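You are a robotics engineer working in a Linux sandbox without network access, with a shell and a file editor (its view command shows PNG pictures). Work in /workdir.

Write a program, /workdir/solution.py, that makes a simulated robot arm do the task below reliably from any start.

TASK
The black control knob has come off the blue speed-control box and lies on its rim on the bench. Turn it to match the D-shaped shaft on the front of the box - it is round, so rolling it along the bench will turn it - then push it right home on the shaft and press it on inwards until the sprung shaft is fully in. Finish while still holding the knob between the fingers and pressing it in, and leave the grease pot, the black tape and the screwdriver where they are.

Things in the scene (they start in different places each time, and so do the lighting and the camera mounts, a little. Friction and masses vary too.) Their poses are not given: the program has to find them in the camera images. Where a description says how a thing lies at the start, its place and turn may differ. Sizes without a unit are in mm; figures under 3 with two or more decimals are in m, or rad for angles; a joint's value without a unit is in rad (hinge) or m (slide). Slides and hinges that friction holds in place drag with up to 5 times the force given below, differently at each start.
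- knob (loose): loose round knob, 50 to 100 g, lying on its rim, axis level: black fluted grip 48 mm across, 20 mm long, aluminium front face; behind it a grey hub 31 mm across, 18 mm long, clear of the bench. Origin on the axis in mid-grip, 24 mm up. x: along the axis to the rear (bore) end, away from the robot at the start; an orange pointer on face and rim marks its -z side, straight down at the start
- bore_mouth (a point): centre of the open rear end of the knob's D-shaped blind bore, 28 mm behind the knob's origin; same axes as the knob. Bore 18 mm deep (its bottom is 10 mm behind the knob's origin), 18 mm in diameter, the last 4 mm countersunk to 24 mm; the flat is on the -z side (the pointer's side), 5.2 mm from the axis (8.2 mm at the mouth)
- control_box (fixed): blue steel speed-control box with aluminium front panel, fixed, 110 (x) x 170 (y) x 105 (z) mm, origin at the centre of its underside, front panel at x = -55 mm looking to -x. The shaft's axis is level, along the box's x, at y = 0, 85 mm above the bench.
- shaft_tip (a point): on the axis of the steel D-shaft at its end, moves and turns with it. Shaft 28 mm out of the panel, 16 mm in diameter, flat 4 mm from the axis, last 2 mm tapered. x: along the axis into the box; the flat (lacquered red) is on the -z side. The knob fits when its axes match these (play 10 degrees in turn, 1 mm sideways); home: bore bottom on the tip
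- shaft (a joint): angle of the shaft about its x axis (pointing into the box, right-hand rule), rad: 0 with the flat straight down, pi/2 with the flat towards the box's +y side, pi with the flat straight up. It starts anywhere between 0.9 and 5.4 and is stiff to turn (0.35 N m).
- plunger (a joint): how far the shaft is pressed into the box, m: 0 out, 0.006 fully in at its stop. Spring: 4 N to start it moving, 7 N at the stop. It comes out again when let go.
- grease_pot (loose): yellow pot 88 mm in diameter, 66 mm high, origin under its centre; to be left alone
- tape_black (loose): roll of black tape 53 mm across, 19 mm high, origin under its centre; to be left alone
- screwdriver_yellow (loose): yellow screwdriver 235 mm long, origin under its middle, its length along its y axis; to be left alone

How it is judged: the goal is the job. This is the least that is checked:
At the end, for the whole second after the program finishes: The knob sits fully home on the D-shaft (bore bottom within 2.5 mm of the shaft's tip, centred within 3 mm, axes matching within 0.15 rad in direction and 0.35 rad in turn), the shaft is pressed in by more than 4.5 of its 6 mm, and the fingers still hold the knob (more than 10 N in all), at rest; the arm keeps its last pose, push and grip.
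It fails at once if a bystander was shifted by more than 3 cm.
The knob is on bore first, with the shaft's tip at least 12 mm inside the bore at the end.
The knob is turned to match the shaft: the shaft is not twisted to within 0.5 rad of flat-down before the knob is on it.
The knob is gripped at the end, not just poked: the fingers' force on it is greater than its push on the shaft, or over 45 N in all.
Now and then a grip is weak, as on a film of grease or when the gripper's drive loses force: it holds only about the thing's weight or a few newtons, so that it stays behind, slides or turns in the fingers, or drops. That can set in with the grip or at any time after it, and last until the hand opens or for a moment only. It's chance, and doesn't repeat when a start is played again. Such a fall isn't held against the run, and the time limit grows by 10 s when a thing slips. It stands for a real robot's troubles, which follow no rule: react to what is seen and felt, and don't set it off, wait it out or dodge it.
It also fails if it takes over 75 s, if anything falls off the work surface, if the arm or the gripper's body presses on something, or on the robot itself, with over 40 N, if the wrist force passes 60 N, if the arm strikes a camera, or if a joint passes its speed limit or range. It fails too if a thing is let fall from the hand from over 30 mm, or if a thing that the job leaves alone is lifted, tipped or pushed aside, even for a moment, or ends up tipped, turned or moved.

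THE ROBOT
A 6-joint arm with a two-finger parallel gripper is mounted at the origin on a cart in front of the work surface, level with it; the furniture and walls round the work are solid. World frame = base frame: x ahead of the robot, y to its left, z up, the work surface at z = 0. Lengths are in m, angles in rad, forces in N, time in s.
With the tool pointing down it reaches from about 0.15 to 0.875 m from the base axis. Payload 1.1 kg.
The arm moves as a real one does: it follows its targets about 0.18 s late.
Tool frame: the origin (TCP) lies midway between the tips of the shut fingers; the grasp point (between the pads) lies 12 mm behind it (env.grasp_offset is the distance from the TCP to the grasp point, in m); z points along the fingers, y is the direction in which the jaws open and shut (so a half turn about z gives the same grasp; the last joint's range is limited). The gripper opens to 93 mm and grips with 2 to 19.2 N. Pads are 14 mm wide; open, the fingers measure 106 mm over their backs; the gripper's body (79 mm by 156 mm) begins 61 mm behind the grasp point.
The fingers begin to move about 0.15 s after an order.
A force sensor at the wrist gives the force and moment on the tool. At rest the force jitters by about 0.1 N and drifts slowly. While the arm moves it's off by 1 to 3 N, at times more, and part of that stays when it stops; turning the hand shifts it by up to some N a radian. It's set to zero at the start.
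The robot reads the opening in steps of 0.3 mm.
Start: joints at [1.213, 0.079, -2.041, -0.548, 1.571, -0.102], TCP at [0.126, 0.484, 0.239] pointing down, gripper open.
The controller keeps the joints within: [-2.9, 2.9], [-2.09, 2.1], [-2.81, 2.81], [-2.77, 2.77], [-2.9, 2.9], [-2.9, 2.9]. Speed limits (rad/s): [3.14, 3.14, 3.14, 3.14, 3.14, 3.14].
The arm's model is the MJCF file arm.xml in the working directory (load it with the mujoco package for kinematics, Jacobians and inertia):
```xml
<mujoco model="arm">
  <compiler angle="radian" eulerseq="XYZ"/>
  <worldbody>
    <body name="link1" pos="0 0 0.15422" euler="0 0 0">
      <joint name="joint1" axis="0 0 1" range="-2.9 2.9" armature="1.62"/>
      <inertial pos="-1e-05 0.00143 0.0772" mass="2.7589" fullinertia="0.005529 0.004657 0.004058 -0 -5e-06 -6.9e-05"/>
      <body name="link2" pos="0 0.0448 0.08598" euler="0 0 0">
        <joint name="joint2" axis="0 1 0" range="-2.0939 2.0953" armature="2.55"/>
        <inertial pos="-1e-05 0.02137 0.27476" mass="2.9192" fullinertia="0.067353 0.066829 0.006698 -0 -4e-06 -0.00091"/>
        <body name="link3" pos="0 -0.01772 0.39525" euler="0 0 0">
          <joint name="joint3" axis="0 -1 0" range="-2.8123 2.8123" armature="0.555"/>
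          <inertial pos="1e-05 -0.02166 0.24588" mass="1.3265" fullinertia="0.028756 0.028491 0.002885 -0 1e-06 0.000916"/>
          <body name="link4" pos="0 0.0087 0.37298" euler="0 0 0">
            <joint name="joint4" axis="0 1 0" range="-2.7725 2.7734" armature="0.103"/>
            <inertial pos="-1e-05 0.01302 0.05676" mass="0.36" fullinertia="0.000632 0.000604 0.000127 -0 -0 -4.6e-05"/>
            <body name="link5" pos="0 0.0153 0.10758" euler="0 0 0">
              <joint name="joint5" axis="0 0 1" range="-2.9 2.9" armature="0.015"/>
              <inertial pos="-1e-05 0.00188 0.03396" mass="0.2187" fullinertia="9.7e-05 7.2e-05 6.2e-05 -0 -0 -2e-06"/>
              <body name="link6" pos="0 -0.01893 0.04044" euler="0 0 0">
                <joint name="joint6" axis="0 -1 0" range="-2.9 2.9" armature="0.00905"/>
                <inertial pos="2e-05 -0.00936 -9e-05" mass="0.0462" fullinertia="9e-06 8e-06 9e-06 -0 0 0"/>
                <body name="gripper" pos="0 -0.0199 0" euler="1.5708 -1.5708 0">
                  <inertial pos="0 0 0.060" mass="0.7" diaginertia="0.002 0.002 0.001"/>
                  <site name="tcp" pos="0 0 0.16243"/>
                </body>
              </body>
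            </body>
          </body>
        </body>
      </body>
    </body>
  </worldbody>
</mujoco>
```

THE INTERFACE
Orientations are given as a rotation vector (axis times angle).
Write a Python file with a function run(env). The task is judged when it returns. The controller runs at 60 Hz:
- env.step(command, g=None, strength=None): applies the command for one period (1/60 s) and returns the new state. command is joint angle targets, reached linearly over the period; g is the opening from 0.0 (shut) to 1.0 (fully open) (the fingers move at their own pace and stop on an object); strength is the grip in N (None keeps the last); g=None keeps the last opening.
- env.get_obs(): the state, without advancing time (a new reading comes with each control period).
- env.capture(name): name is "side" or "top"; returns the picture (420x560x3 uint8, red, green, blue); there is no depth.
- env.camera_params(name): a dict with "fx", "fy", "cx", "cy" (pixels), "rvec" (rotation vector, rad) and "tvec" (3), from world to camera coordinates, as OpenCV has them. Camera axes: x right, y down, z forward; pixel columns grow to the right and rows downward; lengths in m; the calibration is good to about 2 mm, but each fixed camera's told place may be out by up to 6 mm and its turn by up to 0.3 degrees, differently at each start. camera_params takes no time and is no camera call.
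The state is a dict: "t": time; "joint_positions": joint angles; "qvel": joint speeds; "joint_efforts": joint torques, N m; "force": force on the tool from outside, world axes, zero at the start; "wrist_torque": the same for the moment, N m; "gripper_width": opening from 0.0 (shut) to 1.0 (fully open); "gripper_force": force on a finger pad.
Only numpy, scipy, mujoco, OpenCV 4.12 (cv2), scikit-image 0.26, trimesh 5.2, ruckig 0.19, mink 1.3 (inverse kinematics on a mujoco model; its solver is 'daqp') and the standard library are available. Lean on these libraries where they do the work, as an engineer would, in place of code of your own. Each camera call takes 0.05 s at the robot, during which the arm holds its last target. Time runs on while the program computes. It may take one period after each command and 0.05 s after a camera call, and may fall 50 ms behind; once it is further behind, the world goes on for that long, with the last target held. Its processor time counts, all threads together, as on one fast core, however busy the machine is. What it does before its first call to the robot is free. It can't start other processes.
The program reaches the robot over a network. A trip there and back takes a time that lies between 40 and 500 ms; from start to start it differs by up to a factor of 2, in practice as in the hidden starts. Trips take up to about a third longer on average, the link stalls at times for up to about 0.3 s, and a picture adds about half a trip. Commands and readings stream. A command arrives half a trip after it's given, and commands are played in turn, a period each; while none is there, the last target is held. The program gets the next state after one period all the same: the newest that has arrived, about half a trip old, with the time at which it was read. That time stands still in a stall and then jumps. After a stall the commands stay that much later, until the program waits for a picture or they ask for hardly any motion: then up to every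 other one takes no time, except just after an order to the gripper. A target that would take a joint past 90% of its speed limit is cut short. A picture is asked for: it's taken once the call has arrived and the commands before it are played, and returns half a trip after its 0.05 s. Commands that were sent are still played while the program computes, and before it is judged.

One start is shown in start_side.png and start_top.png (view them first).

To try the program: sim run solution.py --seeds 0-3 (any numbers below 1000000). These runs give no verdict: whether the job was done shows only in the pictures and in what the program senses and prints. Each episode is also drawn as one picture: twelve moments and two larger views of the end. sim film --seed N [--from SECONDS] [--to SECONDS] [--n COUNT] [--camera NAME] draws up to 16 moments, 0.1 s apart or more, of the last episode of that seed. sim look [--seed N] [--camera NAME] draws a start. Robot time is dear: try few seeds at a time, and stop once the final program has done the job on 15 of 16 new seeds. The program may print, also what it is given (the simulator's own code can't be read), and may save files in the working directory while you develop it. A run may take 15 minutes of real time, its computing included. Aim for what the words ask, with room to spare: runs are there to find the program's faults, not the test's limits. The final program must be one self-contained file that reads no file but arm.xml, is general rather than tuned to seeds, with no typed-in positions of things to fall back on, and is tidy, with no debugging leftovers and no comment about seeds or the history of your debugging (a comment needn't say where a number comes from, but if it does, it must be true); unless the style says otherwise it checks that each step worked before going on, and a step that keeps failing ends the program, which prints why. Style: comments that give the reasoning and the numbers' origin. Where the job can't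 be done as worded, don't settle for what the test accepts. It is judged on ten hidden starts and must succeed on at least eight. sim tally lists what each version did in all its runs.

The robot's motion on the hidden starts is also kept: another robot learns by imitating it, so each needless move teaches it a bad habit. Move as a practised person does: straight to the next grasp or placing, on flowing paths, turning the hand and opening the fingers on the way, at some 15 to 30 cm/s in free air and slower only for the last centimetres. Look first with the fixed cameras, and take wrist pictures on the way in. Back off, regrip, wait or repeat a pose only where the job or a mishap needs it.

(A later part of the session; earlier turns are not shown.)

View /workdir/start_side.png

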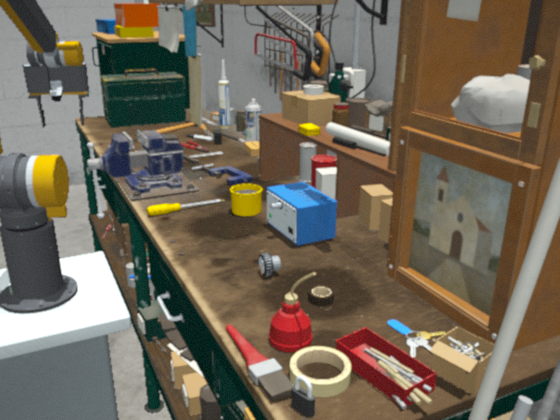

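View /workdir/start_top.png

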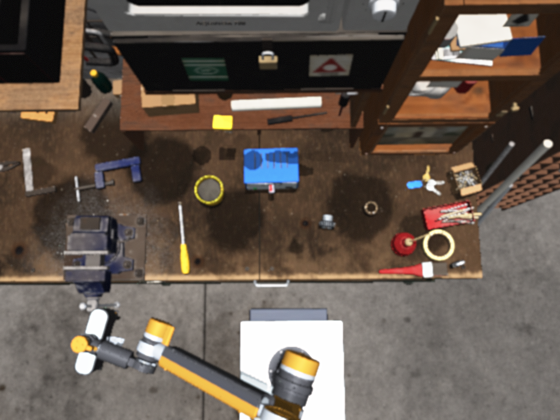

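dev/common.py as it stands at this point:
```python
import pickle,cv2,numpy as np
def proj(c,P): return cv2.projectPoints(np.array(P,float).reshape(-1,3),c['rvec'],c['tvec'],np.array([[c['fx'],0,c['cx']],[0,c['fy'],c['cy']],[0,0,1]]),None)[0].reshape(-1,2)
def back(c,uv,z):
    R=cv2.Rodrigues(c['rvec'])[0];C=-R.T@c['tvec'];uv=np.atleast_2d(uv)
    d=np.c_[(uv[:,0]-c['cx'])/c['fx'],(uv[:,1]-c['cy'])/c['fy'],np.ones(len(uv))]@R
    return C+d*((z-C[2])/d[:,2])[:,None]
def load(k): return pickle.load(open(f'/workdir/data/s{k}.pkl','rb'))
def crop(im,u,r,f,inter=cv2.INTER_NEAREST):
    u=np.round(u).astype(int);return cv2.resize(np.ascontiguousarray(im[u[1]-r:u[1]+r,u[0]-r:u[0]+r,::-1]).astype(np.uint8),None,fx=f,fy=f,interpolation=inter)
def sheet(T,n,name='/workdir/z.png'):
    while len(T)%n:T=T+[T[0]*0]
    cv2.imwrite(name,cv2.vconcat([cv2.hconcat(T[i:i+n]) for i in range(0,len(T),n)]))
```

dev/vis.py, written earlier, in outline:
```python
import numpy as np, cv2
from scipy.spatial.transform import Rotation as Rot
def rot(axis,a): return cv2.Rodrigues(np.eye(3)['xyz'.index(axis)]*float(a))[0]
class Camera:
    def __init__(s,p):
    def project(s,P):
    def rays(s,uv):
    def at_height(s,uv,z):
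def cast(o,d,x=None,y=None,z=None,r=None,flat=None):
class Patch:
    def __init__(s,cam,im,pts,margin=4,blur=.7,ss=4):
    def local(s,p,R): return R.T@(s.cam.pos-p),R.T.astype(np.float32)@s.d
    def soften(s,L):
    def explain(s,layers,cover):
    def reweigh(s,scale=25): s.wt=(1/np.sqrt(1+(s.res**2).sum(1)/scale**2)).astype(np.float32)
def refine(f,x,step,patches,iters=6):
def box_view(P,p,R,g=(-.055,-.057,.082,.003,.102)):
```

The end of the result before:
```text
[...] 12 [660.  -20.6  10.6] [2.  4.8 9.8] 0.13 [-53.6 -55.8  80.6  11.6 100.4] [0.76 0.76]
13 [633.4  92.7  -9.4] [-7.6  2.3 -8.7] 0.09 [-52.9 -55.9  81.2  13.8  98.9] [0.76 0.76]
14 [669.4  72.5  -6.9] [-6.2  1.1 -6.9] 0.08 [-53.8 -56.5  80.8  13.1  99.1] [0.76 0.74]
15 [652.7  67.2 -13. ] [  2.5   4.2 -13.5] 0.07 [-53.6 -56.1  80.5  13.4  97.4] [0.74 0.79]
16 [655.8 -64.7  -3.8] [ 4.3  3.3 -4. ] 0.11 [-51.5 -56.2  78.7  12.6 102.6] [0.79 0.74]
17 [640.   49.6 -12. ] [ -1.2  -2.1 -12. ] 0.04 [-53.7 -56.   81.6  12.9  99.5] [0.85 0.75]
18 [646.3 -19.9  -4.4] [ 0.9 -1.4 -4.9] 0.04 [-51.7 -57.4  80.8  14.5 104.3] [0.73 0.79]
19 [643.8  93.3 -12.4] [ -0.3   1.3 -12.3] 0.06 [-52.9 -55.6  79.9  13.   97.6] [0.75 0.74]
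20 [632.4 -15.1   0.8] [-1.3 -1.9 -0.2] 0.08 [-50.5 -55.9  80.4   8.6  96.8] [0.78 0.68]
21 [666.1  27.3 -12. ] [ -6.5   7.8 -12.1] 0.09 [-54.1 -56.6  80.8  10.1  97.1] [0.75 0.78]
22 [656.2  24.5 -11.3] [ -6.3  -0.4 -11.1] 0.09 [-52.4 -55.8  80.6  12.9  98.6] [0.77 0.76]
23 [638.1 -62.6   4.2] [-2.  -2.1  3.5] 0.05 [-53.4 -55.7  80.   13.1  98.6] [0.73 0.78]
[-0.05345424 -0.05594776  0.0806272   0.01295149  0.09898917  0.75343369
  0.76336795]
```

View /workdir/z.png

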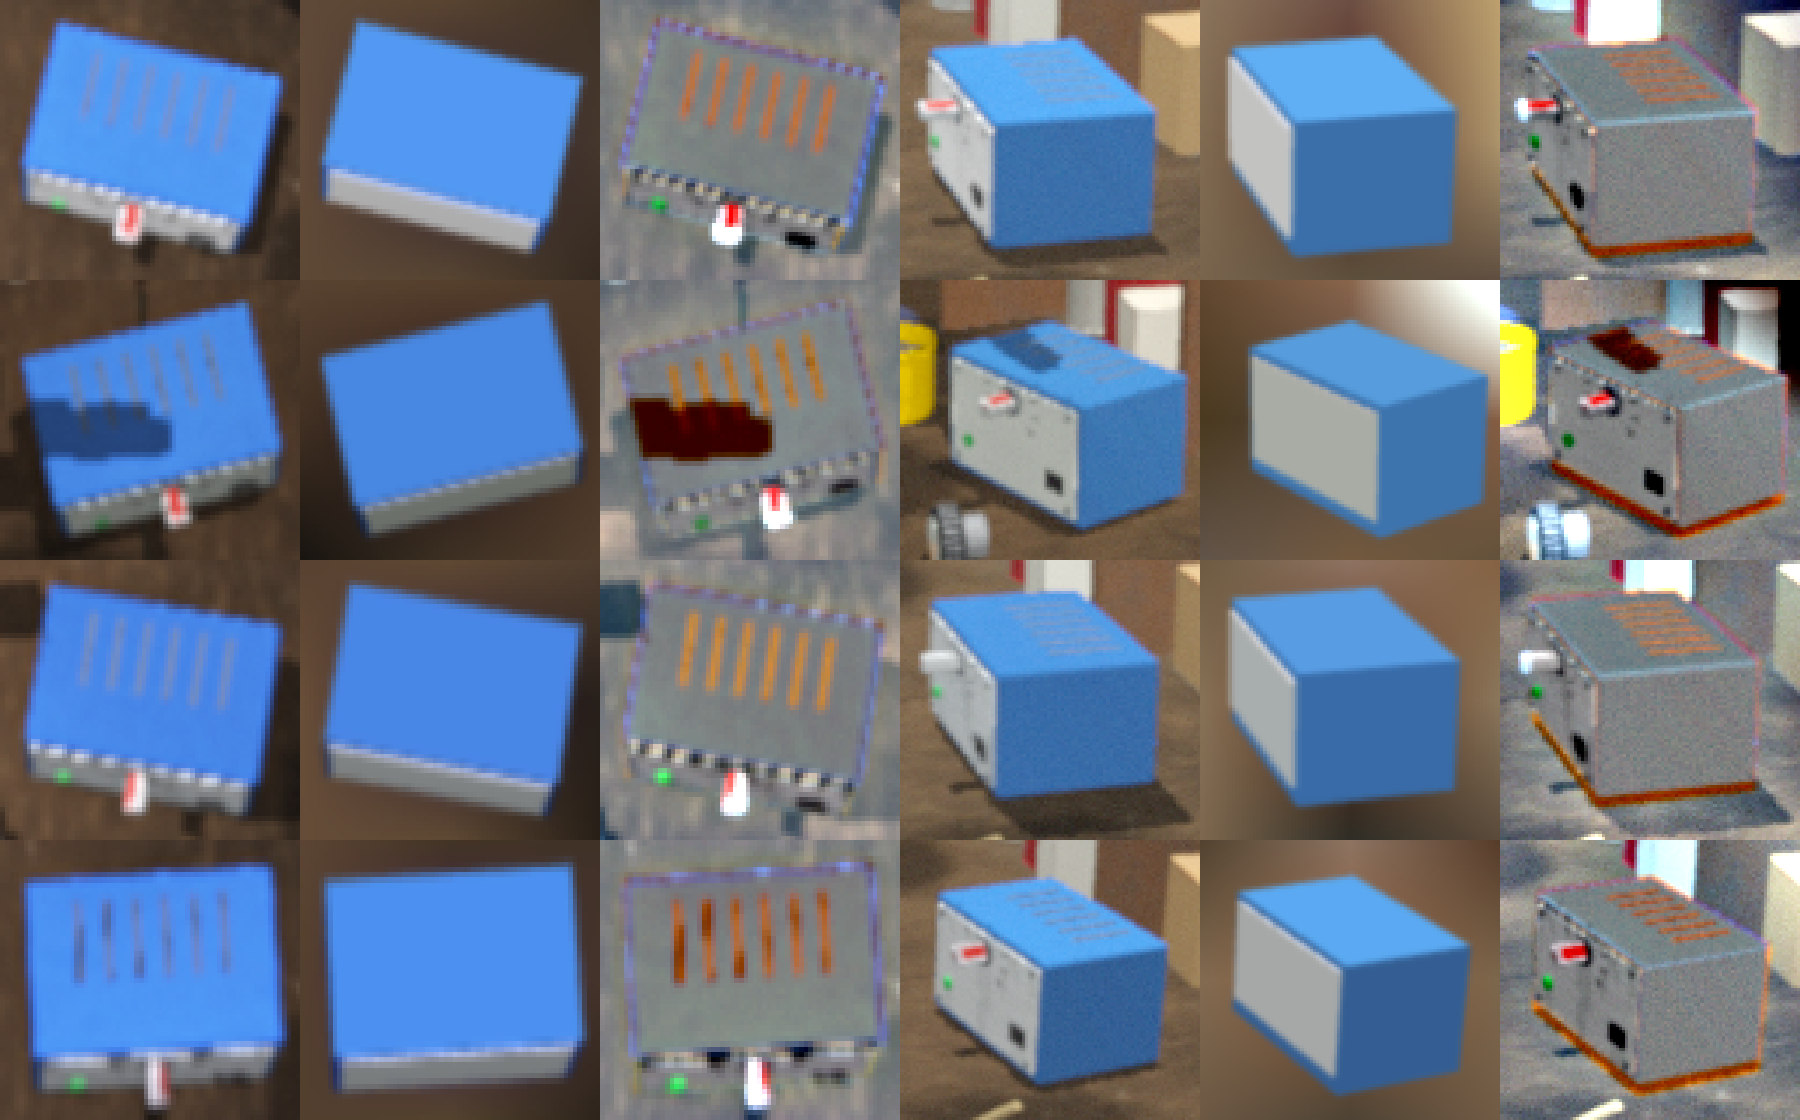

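```bash
cd /workdir; cat > dev/t2.py <<'E'
from common import *
from vis import *
import vis
def box_view(P,p,R,g):
    o,d=P.local(p,R)
    tb,fb=cast(o,d,x=(g[0],g[6]),y=(-g[7],g[7]),z=(g[5],.105))
    tp,fp=cast(o,d,x=(g[1],0),y=(-g[2],g[2]),z=(g[3],g[4]))
    b=tb<tp;pn=tp<tb
    return P.explain([b&(fb==2),b&(fb<2),pn&(fp<2),pn&(fp==2)],b|pn)
for gam in(1,1.5,2.2):
  T=[];out=[];C=[];C1=[]
  for k in range(24):
    d=load(k);im=d['top'][0];cam=Camera(d['cam']['top']);sc=Camera(d['cam']['side']);f=im.astype(int)
    m=((f[...,2]-f[...,0]>50)&(f[...,2]>90)).astype(np.uint8)
    n,l,st,ce=cv2.connectedComponentsWithStats(m);i=1+np.argmax(st[1:,4])
    Q=cam.at_height(np.argwhere(l==i)[:,::-1],.105)
    (x,y),(w,h),a=cv2.minAreaRect(Q[:,:2].astype(np.float32)*1000);a=np.radians((a+45)%90-45)
    p=np.array([x/1e3,y/1e3,0]);G=lambda i:255*(i/255.)**gam
    g0=np.array([-.055,-.057,.082,.011,.102,.008,.055,.085,.7,.7])
    P=Patch(cam,G(im),box_corners(p,rot('z',a)),ss=5)
    X=refine(lambda x:box_view(P,np.r_[x[:2],0],rot('z',x[2]),g0),[*p[:2],a],[1e-3,1e-3,.015],[P])
    p=np.r_[X[:2],0]
    S=Patch(sc,G(d['side'][0]),box_corners(p,rot('z',a)),margin=9,ss=5)
    Y=refine(lambda x:box_view(S,p+x[:2]@sc.R[:2],rot('z',x[2]),g0),[0,0,X[2]],[1.5e-3,1.5e-3,.015],[S],10)
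    def ff(x):
        P.blur,S.blur=x[-2:];g=x[6:].copy();g[0]=-g[6]
        return np.r_[box_view(P,np.r_[x[:2],0],rot('z',x[2]),g),box_view(S,p+x[3:5]@sc.R[:2],rot('z',x[5]),g)]
    Z=refine(ff,np.r_[X,Y,g0],[5e-4,5e-4,.01]*2+[5e-4]*8+[.05]*2,[P,S],10);out.append(Z)
    P1=Patch(cam,G(im),box_corners(np.array([x/1e3,y/1e3,0]),rot('z',a)),ss=1,blur=.8);g=Z[6:].copy();g[0]=-g[6]
    if k<3:
      for Q in(P,S):
        for a in(Q.img,Q.model.reshape(Q.img.shape),128+2*Q.res.reshape(Q.img.shape)): T.append(cv2.resize(np.clip(a,0,255).astype(np.uint8)[...,::-1],(300,280),interpolation=0))
  out=np.array(out);print(gam,(np.median(out,0)[7:]*1e3).round(1),(np.std(out,0)[7:]*1e3).round(1),np.degrees([np.mean(out[:,2]-out[:,5]),np.std(out[:,2]-out[:,5])]))
  sheet(T,6,f'z{gam}.png')
cv2.imwrite('z.png',cv2.vconcat([cv2.imread('z1.png'),cv2.imread('z2.2.png')]))
E
export OMP_NUM_THREADS=1 OPENBLAS_NUM_THREADS=1; python dev/t2.py; rm z1*.png z2*.png
```

View /workdir/z.png

```text
1 [-56.7  80.5  13.9  99.4   8.4  54.3  85.2 760.6 737.6] [ 0.5  0.6  1.1  1.5  0.6  0.3  0.3 29.6 30.3] [0.07608381 0.31312407]
1.5 [-56.4  80.2  14.2  99.1   8.7  54.3  84.9 734.6 715.1] [ 0.4  0.6  1.1  1.5  0.6  0.3  0.3 36.9 30.5] [0.07005304 0.30505285]
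2.2 [-56.3  79.7  14.5  99.    9.2  54.1  84.4 686.5 675.3] [ 0.5  0.6  0.8  1.6  0.6  0.3  0.3 46.7 27.3] [0.06219341 0.28285765]
```

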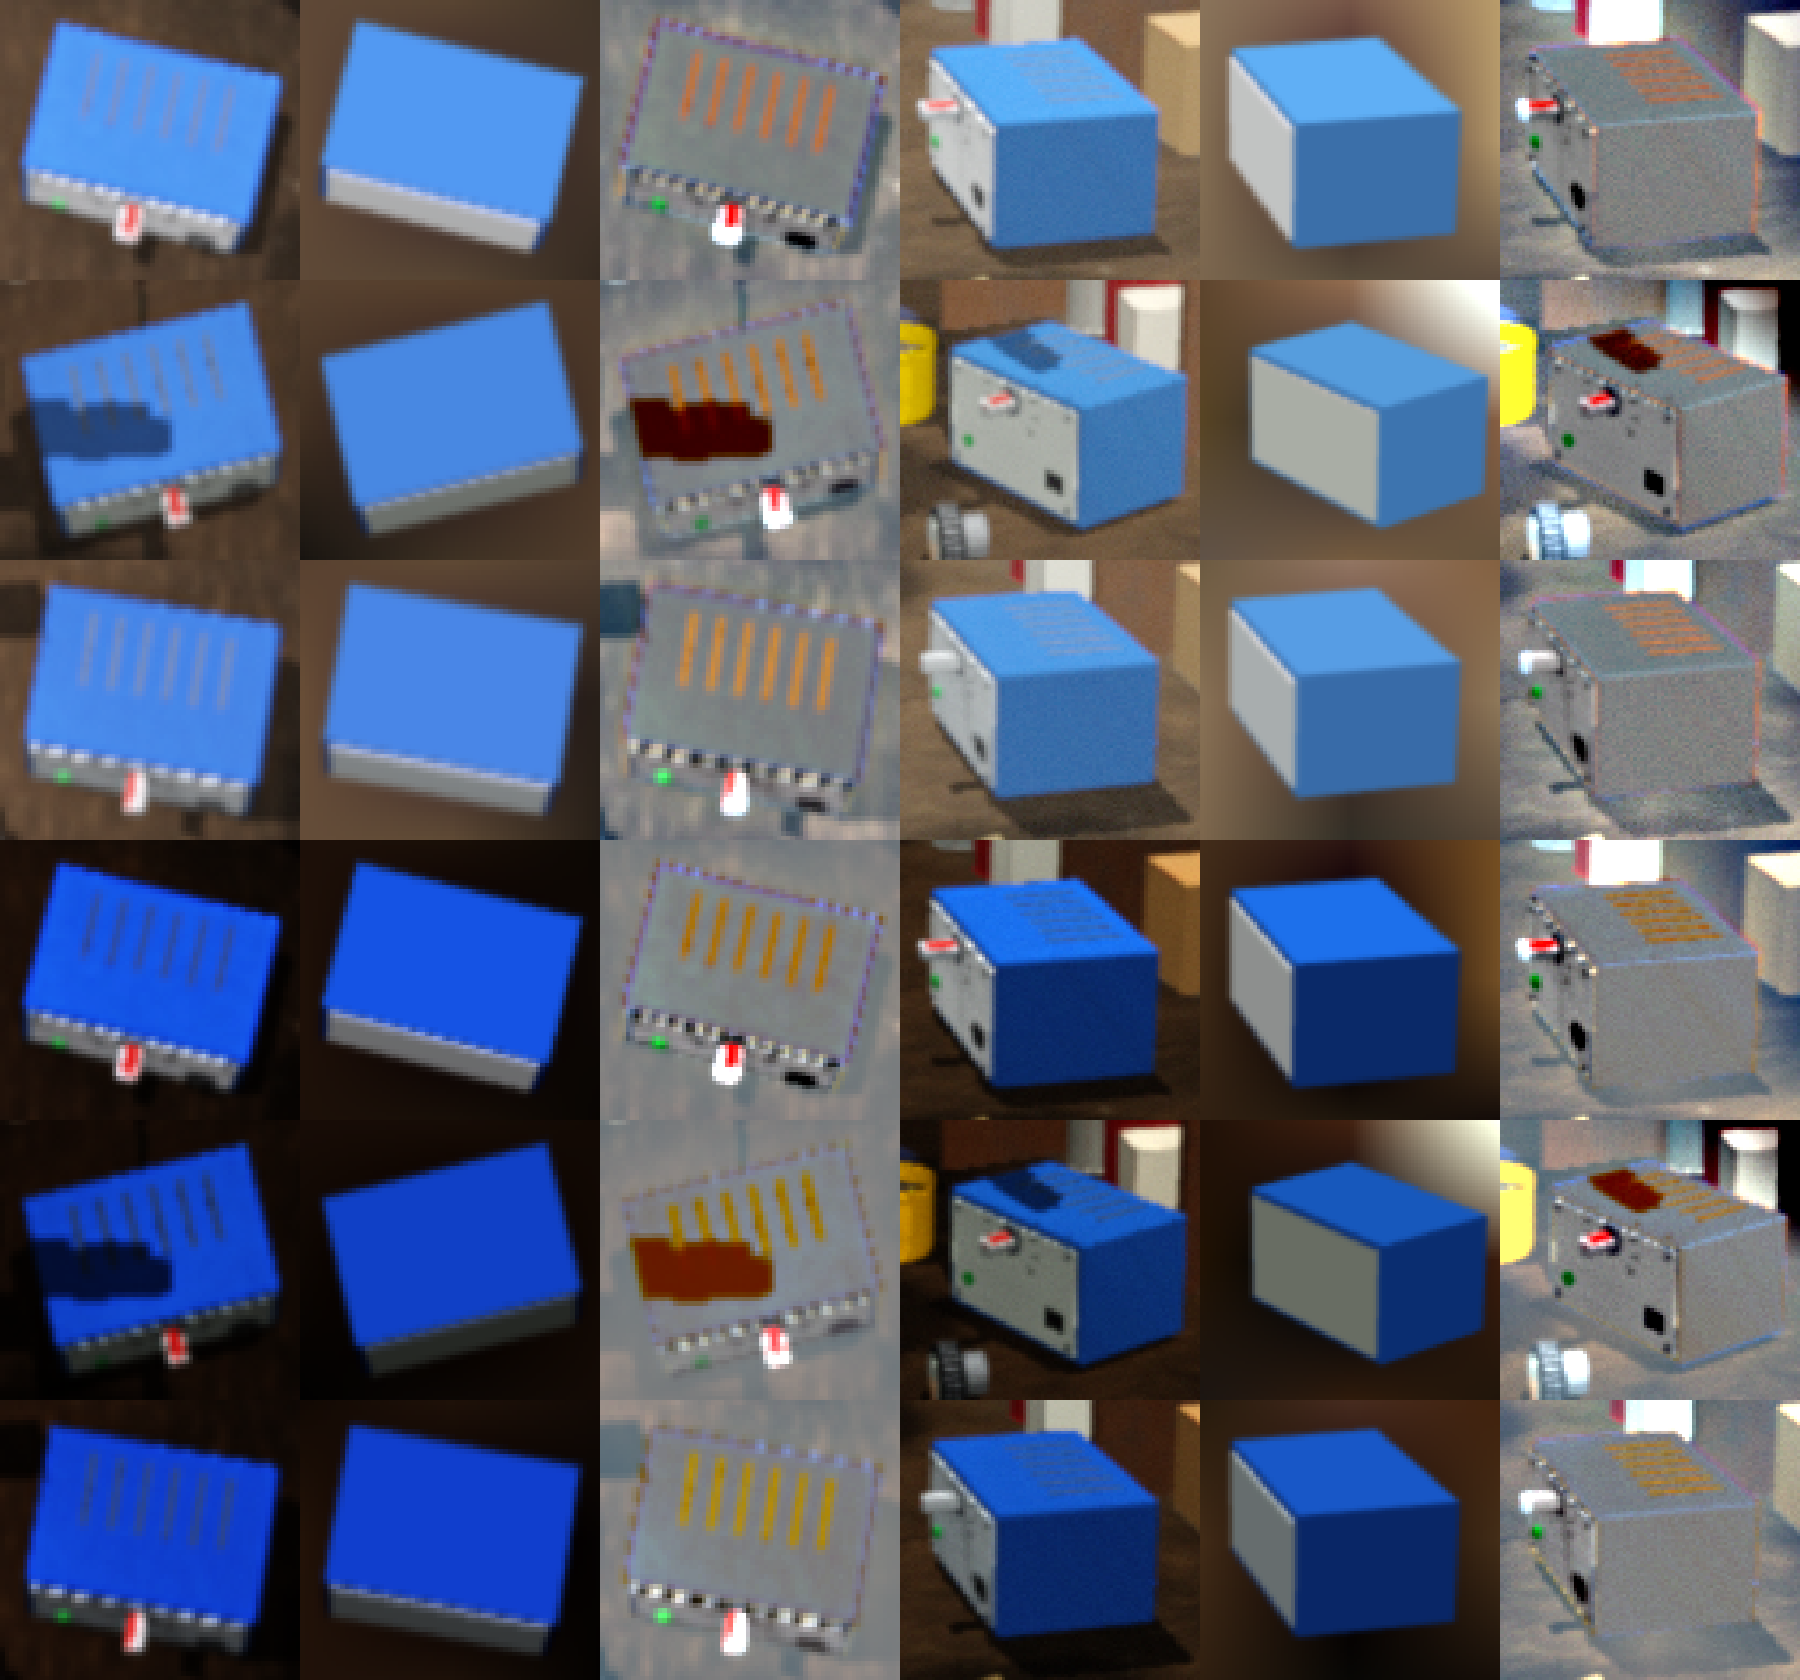

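```bash
cd /workdir; cat >> dev/vis.py <<'E'
def lin(im): return 255*(im/np.float32(255))**2
def box_layers(P,p,R):
    o,d=P.local(p,R)
    tb,fb=cast(o,d,x=(-.0545,.0545),y=(-.085,.085),z=(.009,.105))
    tp,fp=cast(o,d,x=(-.0563,0),y=(-.080,.080),z=(.014,.100))
    b=tb<tp;pn=tp<tb
    return [b&(fb==2),b&(fb<2),pn&(fp<2),pn&(fp==2)],b|pn
def box_view(P,p,R): return P.explain(*box_layers(P,p,R))
def find_box(cam,sc,im,sim):
    f=im.astype(int)
    m=((f[...,2]-f[...,0]>50)&(f[...,2]>90)).astype(np.uint8)
    n,l,st,ce=cv2.connectedComponentsWithStats(m);i=1+np.argmax(st[1:,4])
    Q=cam.at_height(np.argwhere(l==i)[:,::-1],.105)
    (x,y),(w,h),a=cv2.minAreaRect(Q[:,:2].astype(np.float32)*1000);a=np.radians((a+45)%90-45)
    p=np.array([x/1e3,y/1e3,0])
    P=Patch(cam,lin(im),box_corners(p,rot('z',a)),ss=5)
    X=refine(lambda x:box_view(P,np.r_[x[:2],0],rot('z',x[2])),[*p[:2],a],[1e-3,1e-3,.015],[P],10)
    p=np.r_[X[:2],0]
    S=Patch(sc,lin(sim),box_corners(p,rot('z',a)),margin=9,ss=5)
    Y=refine(lambda x:box_view(S,p+x[:2]@sc.R[:2],rot('z',x[2])),[0,0,X[2]],[1.5e-3,1.5e-3,.015],[S],14)
    sc.pos=sc.pos-Y[:2]@sc.R[:2]
    return p,(X[2]+Y[2])/2
def knob_layers(P,p,R,g=(.0195,.024,.0155,-.010,.010,.028,.0075,.002,.003)):
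    o,d=P.local(p,R)
    tg,fg=cast(o,d,x=(g[3],g[4]),r=g[1]);th,fh=cast(o,d,x=(0,g[5]),r=g[2])
    G=tg<th;H=th<tg;t=np.minimum(tg,th);x,y,z=o[:,None].astype(np.float32)+d*t;r=np.hypot(y,z)
    front=G&(fg==0)&(x<0);ptr=G&(abs(y)<g[7])&(z<-g[8])&(x<-.007);disc=front&(r<g[0])&~ptr
    fl=G&(fg==3)&(abs(x)<g[6])&~ptr;dark=G&~disc&~fl&~ptr;hs=H&(fh==3)
    ny=y/r;nz=z/r
    return [disc,ptr,dark,fl,fl*ny,fl*nz,hs,hs*ny,hs*nz,H&~hs],G|H
def knob_pts(p,R): return p+np.array([[x,.024*np.cos(a),.024*np.sin(a)] for x in(-.01,.028) for a in np.arange(8)*np.pi/4])@R.T
def show(T,Q,sz=150):
    G=lambda a:255*np.sqrt(np.clip(a,0,255)/255)
    for a in(G(Q.img),G(Q.model.reshape(Q.img.shape)),128+2*Q.res.reshape(Q.img.shape)): T.append(cv2.resize(np.clip(a,0,255).astype(np.uint8)[...,::-1],(sz,sz),interpolation=0))
E
cat > dev/t3.py <<'E'
from common import *
from vis import *
import time
K=np.load('dev/knob_rough.npy');T=[];out=[];BX=[]
for k in range(24):
    d=load(k);cam=Camera(d['cam']['top']);sc=Camera(d['cam']['side']);im=d['top'][0];sim=d['side'][0]
    pb,yb=find_box(cam,sc,im,sim);BX.append((cam,sc,pb,yb))
    p=K[k]-[.006,0,0];a=np.arctan2(p[1],p[0])
    P=Patch(cam,lin(im),knob_pts(p,rot('z',a)),ss=8,margin=5)
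    X=refine(lambda x:P.explain(*knob_layers(P,np.r_[x[:2],.024],rot('z',x[2]))),[*p[:2],a],[1e-3,1e-3,.05],[P],12)
    p=np.r_[X[:2],.024]
    S=Patch(sc,lin(sim),knob_pts(p,rot('z',X[2])),ss=8,margin=5)
    Y=refine(lambda x:S.explain(*knob_layers(S,p+x[:2]@sc.R[:2],rot('z',x[2])@rot('x',x[3]))),[0,0,X[2],0],[1e-3,1e-3,.05,.08],[S],12)
    g0=(.0195,.024,.0155,-.010,.010,.028,.0075,.002,.003)
    def ff(x):
        g=x[7:].copy();g[4]=.01
        return np.r_[P.explain(*knob_layers(P,np.r_[x[:2],.024],rot('z',x[2]),g)),S.explain(*knob_layers(S,p+x[3:5]@sc.R[:2],rot('z',x[5])@rot('x',x[6]),g))]
    Z=refine(ff,np.r_[X,Y,g0],[5e-4,5e-4,.03,5e-4,5e-4,.03,.05]+[5e-4]*9,[P,S],10);out.append(Z)
    print(k,(X*[1e3,1e3,57.3]).round(1),(Y*[1e3,1e3,57.3,57.3]).round(1),(Z[:7]*[1e3,1e3,57.3,1e3,1e3,57.3,57.3]).round(1))
    show(T,P);show(T,S)
sheet(T,12);print((np.median(out,0)[7:]*1e3).round(1),(np.std(out,0)[7:]*1e3).round(1));pickle.dump(BX,open('dev/bx.pkl','wb'))
E
export OMP_NUM_THREADS=1 OPENBLAS_NUM_THREADS=1; python dev/t3.py
```

View /workdir/z.png

```text
0 [440.7 222.1  44.3] [-0.3 -1.8 41.8  0.9] [440.8 222.2  44.5  -0.5  -2.   43.8   1.1]
1 [492.   -0.5 -11.3] [ -1.2  -0.8 -12.9 -10.2] [ 4.914e+02 -1.000e+00 -1.090e+01 -1.300e+00 -1.000e-01 -1.350e+01
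 -1.720e+01]
2 [553.2 103.5   4.3] [-0.7 -0.7  4.1  6.1] [552.  103.9   2.9  -1.4  -0.8   5.6   5.2]
3 [455.  -32.5  -1. ] [-0.2 -1.9 -1.4 -3.1] [ 4.541e+02 -3.300e+01  5.000e-01 -1.000e+00 -1.700e+00 -2.000e-01
 -3.000e-01]
4 [428.5   9.1  11.2] [-0.4 -1.1  8.4  5. ] [427.6   8.9  10.4  -1.3  -1.   10.    4.2]
5 [519.1 -97.7  -5.1] [ 0.3 -0.5 -4.6  7.4] [ 5.188e+02 -9.720e+01 -6.300e+00 -2.000e-01 -9.000e-01 -3.200e+00
  7.400e+00]
6 [438.3 195.2  29.2] [-1.1 -1.  26.5  0.3] [437.6 195.2  29.   -1.6  -1.   28.6   0.8]
7 [446.6 -33.9  10.9] [-1.  -1.2  9.4  5.4] [446.  -34.   12.1  -1.6  -1.1  11.4   4.4]
8 [ 407.7 -142.8    6.7] [-0.2 -0.9  8.   3.1] [ 407.1 -142.4    9.2   -0.9   -1.     9.8    2.6]
9 [566.2 159.1  20.7] [-2.1 -1.4 19.   2.2] [565.5 159.4  19.6  -1.9  -1.6  20.9   1.9]
10 [448.9  45.6  -6.7] [-0.2 -0.8 -7.   0.2] [448.6  46.3  -6.4  -0.8  -1.   -5.9   4.3]
11 [492.3 -42.8  -0.5] [-1.4 -1.8 -1.  -3.6] [ 4.915e+02 -4.270e+01 -4.000e-01 -2.100e+00 -1.800e+00  6.000e-01
  3.300e+00]
12 [514.7 130.9  30.9] [-0.5 -0.4 30.5  3.2] [514.7 130.4  30.8  -0.9  -0.6  32.6   2.5]
13 [ 422.4 -134.3  -10.6] [ 1.1 -1.2 -9.2 -2. ] [ 4.220e+02 -1.344e+02 -1.020e+01  4.000e-01 -2.400e+00 -7.900e+00
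  3.000e+00]
14 [451.2 170.4  -8.6] [ -0.8  -1.  -10.3  -8.9] [451.  170.7 -10.2  -1.1  -1.2  -9.5  11.1]
15 [ 519.9 -121.3   -5.8] [-1.6 -0.9 -4.  -6. ] [ 519.3 -122.    -4.5   -2.2   -1.8   -1.     2.1]
16 [508.5 -48.3 -11.5] [ -1.1  -0.  -12.2 -14.9] [ 5.083e+02 -4.810e+01 -1.200e+01 -1.500e+00 -1.000e-01 -1.070e+01
 -1.330e+01]
17 [ 4.959e+02  3.570e+01 -3.000e-01] [-1.5 -0.9 -1.7 -0.6] [ 4.953e+02  3.590e+01 -4.000e-01 -2.200e+00 -7.000e-01 -7.000e-01
  4.000e-01]
18 [425.2 -67.1  16.7] [-0.6 -1.2 14.6  3.8] [424.4 -66.9  14.2  -1.2  -1.2  16.6   2.4]
19 [437.  172.   10.2] [-1.9 -0.1  8.8  8.1] [437.  172.2   7.5  -2.2  -0.5  10.3   6.9]
20 [493.8 -92.5  19.1] [-0.1 -0.2 19.   4.1] [ 4.942e+02 -9.260e+01  1.980e+01 -1.000e-01 -9.000e-01  2.160e+01
  3.700e+00]
21 [455.3 193.6  -1.3] [-1.2 -1.3 -2.8 12.2] [454.6 193.6  -1.   -2.   -1.5  -1.    9.2]
22 [488.9 148.2  12.7] [-1.7 -1.7 13.3  4.1] [488.8 148.1  11.8  -1.8  -1.5  14.8   5.3]
23 [427.9 207.5  25.3] [-0.9 -1.4 21.3  4.1] [427.2 207.8  23.6  -1.2  -1.8  23.2   3.3]
[18.6 23.9 15.  -9.6 10.  28.9  7.6  2.4  1. ] [0.3 0.6 0.5 0.4 0.  0.4 0.5 0.9 1.6]
```

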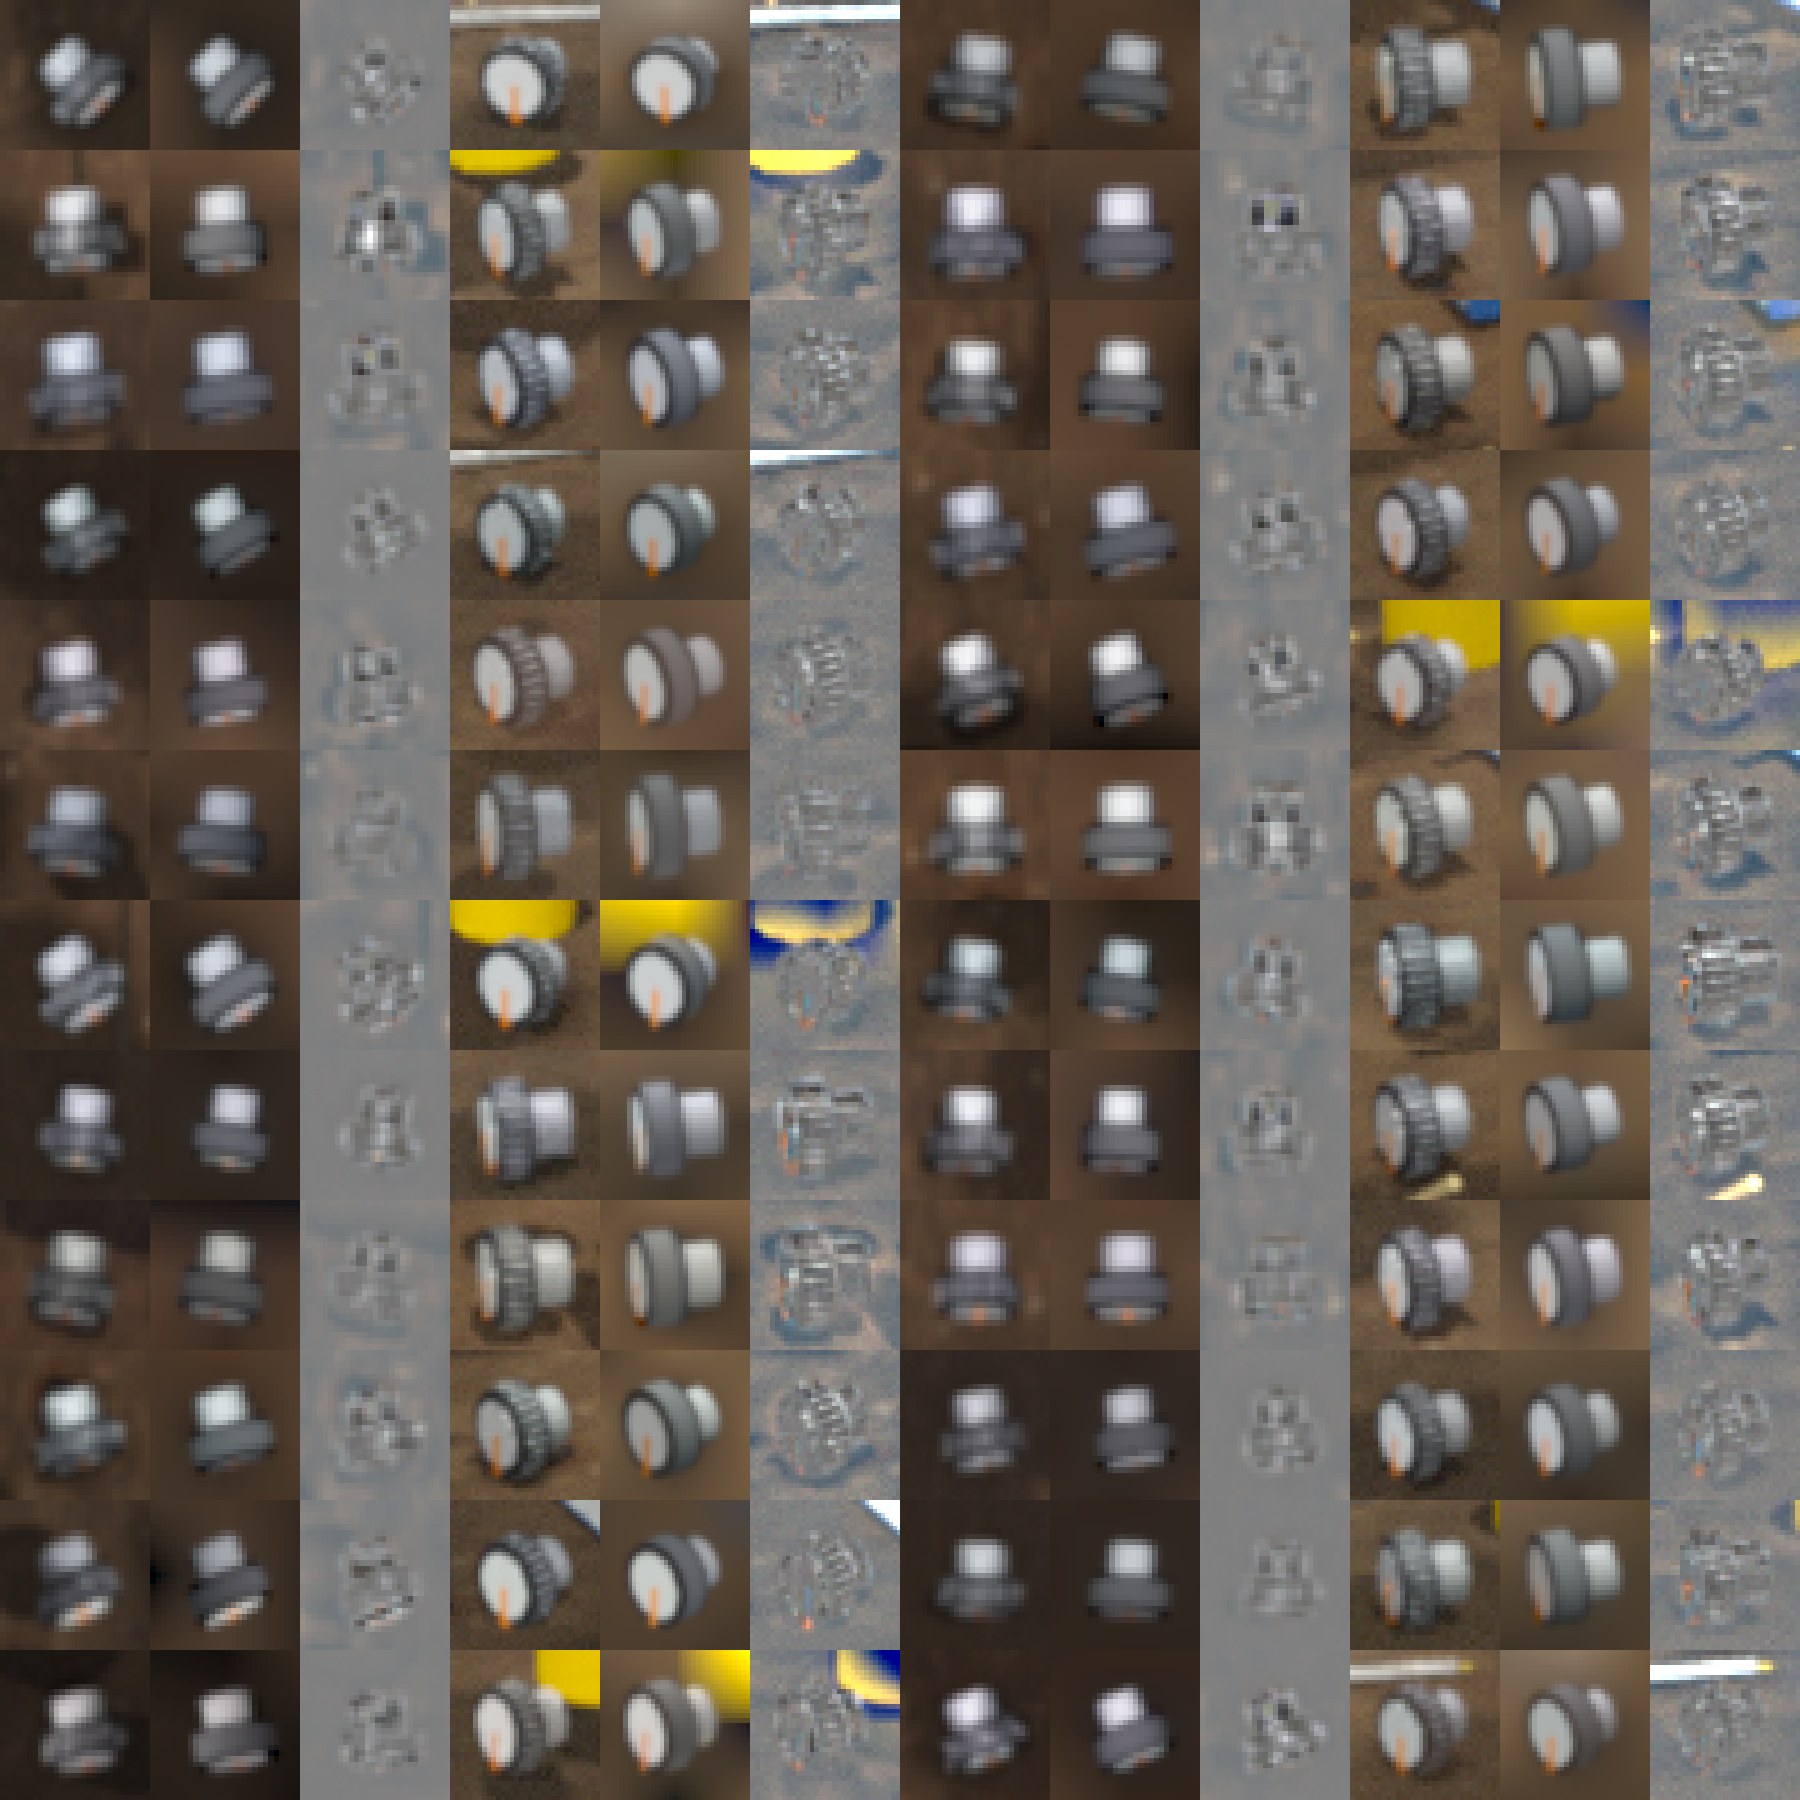

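```bash
cd /workdir; cat > dev/t4.py <<'E'
from common import *
from vis import *
import time,sys
BX=pickle.load(open('dev/bx.pkl','rb'))
def shaft_view(P,p,Rb,th,g):
    R=Rb@rot('x',th);o,d=P.local(p,R)
    ts,fs=cast(o,d,x=(g[0],.03),z=(-.004,1),r=.008)
    tc,fc=cast(o,d,x=(g[1],.03),r=g[2])
    tp=((.0267-o[0])/d[0]).astype(np.float32)
    S=(ts<tc)&(ts<9)&(o[0]+d[0]*ts<.0267);C=(tc<ts)&(o[0]+d[0]*tc<.0267)
    x,y,z=o[:,None].astype(np.float32)+d*ts
    flat=S&(fs==2);red=flat&(abs(y)<g[3])&(x>g[4])&(x<g[5]);cyl=S&(fs==3);tip=S&(fs==0)
    n=Rb.T@R@np.array([0*y,y,z])/.008
    out=~(S|C)
    L=[flat&~red,red,cyl,cyl*n[1],cyl*n[2],tip,C]+[l&out for l in P.box[0]]
    return P.explain(L,S|C|P.box[1])
g0=np.array([0,.025,.011,.004,.003,.024])
T=[];out=[]
ths=np.arange(.8,5.55,.1)
for k in range(24):
    d=load(k);cam,sc,pb,yb=BX[k];Rb=rot('z',yb);p=pb+Rb@[-.083,0,.085]
    pts=p+np.array([[x,.008*np.cos(a),.008*np.sin(a)] for x in(0,.028) for a in np.arange(8)*np.pi/4])@Rb.T
    Ps=[Patch(c,lin(np.mean(d[n],0)),pts,margin=3,ss=13) for c,n in((cam,'top'),(sc,'side'))]
    for P in Ps:P.box=box_layers(P,pb,Rb);P.bg=P.bg[[0,2,6,8]]+.5*P.bg[[[1,3],[1,5],[3,7],[5,7]]].sum(1)+.25*P.bg[4]
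    c=np.array([[(shaft_view(P,p,Rb,t,g0)**2).sum() for P in Ps] for t in ths]);th=ths[np.log(c).sum(1).argmin()]
    f=lambda x:np.concatenate([shaft_view(P,p,Rb,x[0],x[1:]) for P in Ps])
    Z=refine(f,np.r_[th,g0],[.06]+[6e-4]*6,Ps,8);out.append(Z)
    print(k,np.degrees([th,*ths[c.argmin(0)],Z[0]]).round(),(Z[1:]*1e3).round(1))
    for P in Ps:show(T,P)
sheet(T,12);print(np.median(out,0)*1e3)
E
export OMP_NUM_THREADS=1 OPENBLAS_NUM_THREADS=1; python dev/t4.py
```

View /workdir/z.png

```text
0 [189. 195. 309. 189.] [ 0.4 25.8 11.1  4.1  4.9 23.9]
1 [189. 195. 183. 186.] [ 0.9 25.3 11.5  5.   4.4 24.4]
2 [115. 120.  52. 114.] [-0.2 24.2 13.   5.9  7.7 22.3]
3 [235. 258. 223. 232.] [ 0.7 26.  10.8  4.2  5.  25.5]
4 [218. 241. 212. 218.] [ 0.4 25.  11.8  4.5  4.6 24.7]
5 [315. 178. 309. 316.] [ 1.4 26.3 11.4  5.4  0.4 27.1]
6 [246. 269. 241. 251.] [ 0.2 25.9 10.4  4.1  4.5 25.2]
7 [269. 269. 258. 263.] [-0.1 26.6 11.8  4.2  4.4 26.2]
8 [160. 155. 166. 159.] [ 0.1 24.1 11.3  5.1  5.3 27.1]
9 [103. 103.  69.  96.] [ 0.5 25.8 11.8  5.   3.1 15.6]
10 [292. 166. 292. 293.] [ 1.3 24.9 12.3  4.1  4.6 24.9]
11 [ 97.  97. 309.  95.] [ 0.4 25.6 11.7  8.7  4.8 20.9]
12 [166. 166. 160. 169.] [ 0.4 25.4 12.6  5.   3.8 25.3]
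13 [269. 269. 269. 268.] [-1.  26.7  8.2  3.9  3.5 25.9]
14 [269. 172. 275. 267.] [ 0.8 25.7 12.4  3.1  4.3 27. ]
15 [172. 160. 315. 168.] [ 1.5 25.1  8.4  5.   4.1 25.3]
16 [229. 132. 229. 227.] [ 0.3 25.  11.   4.3  4.4 24.4]
17 [298. 166. 304. 300.] [ 1.9 24.5 12.7  7.9 -0.3 19.9]
18 [315.  97. 309. 319.] [-0.5 25.1 10.3  6.  -1.3 25.7]
19 [126. 126. 315. 124.] [-0.2 25.6 10.7  9.7  6.7 24.1]
20 [235. 235. 235. 231.] [ 0.4 25.3 12.1  3.7  4.8 24.6]
21 [292. 120. 292. 292.] [-0.3 24.8 10.9  4.8  2.  24.8]
22 [241. 246. 218. 232.] [ 0.4 25.6 12.5  4.9  4.2 25.1]
23 [ 92. 183. 315.  99.] [ 1.1 26.1 11.9  4.9  1.7 23.3]
[3.99477425e+03 4.17188889e-01 2.55067212e+01 1.15810189e+01
 4.87833702e+00 4.36707165e+00 2.48698304e+01]
```

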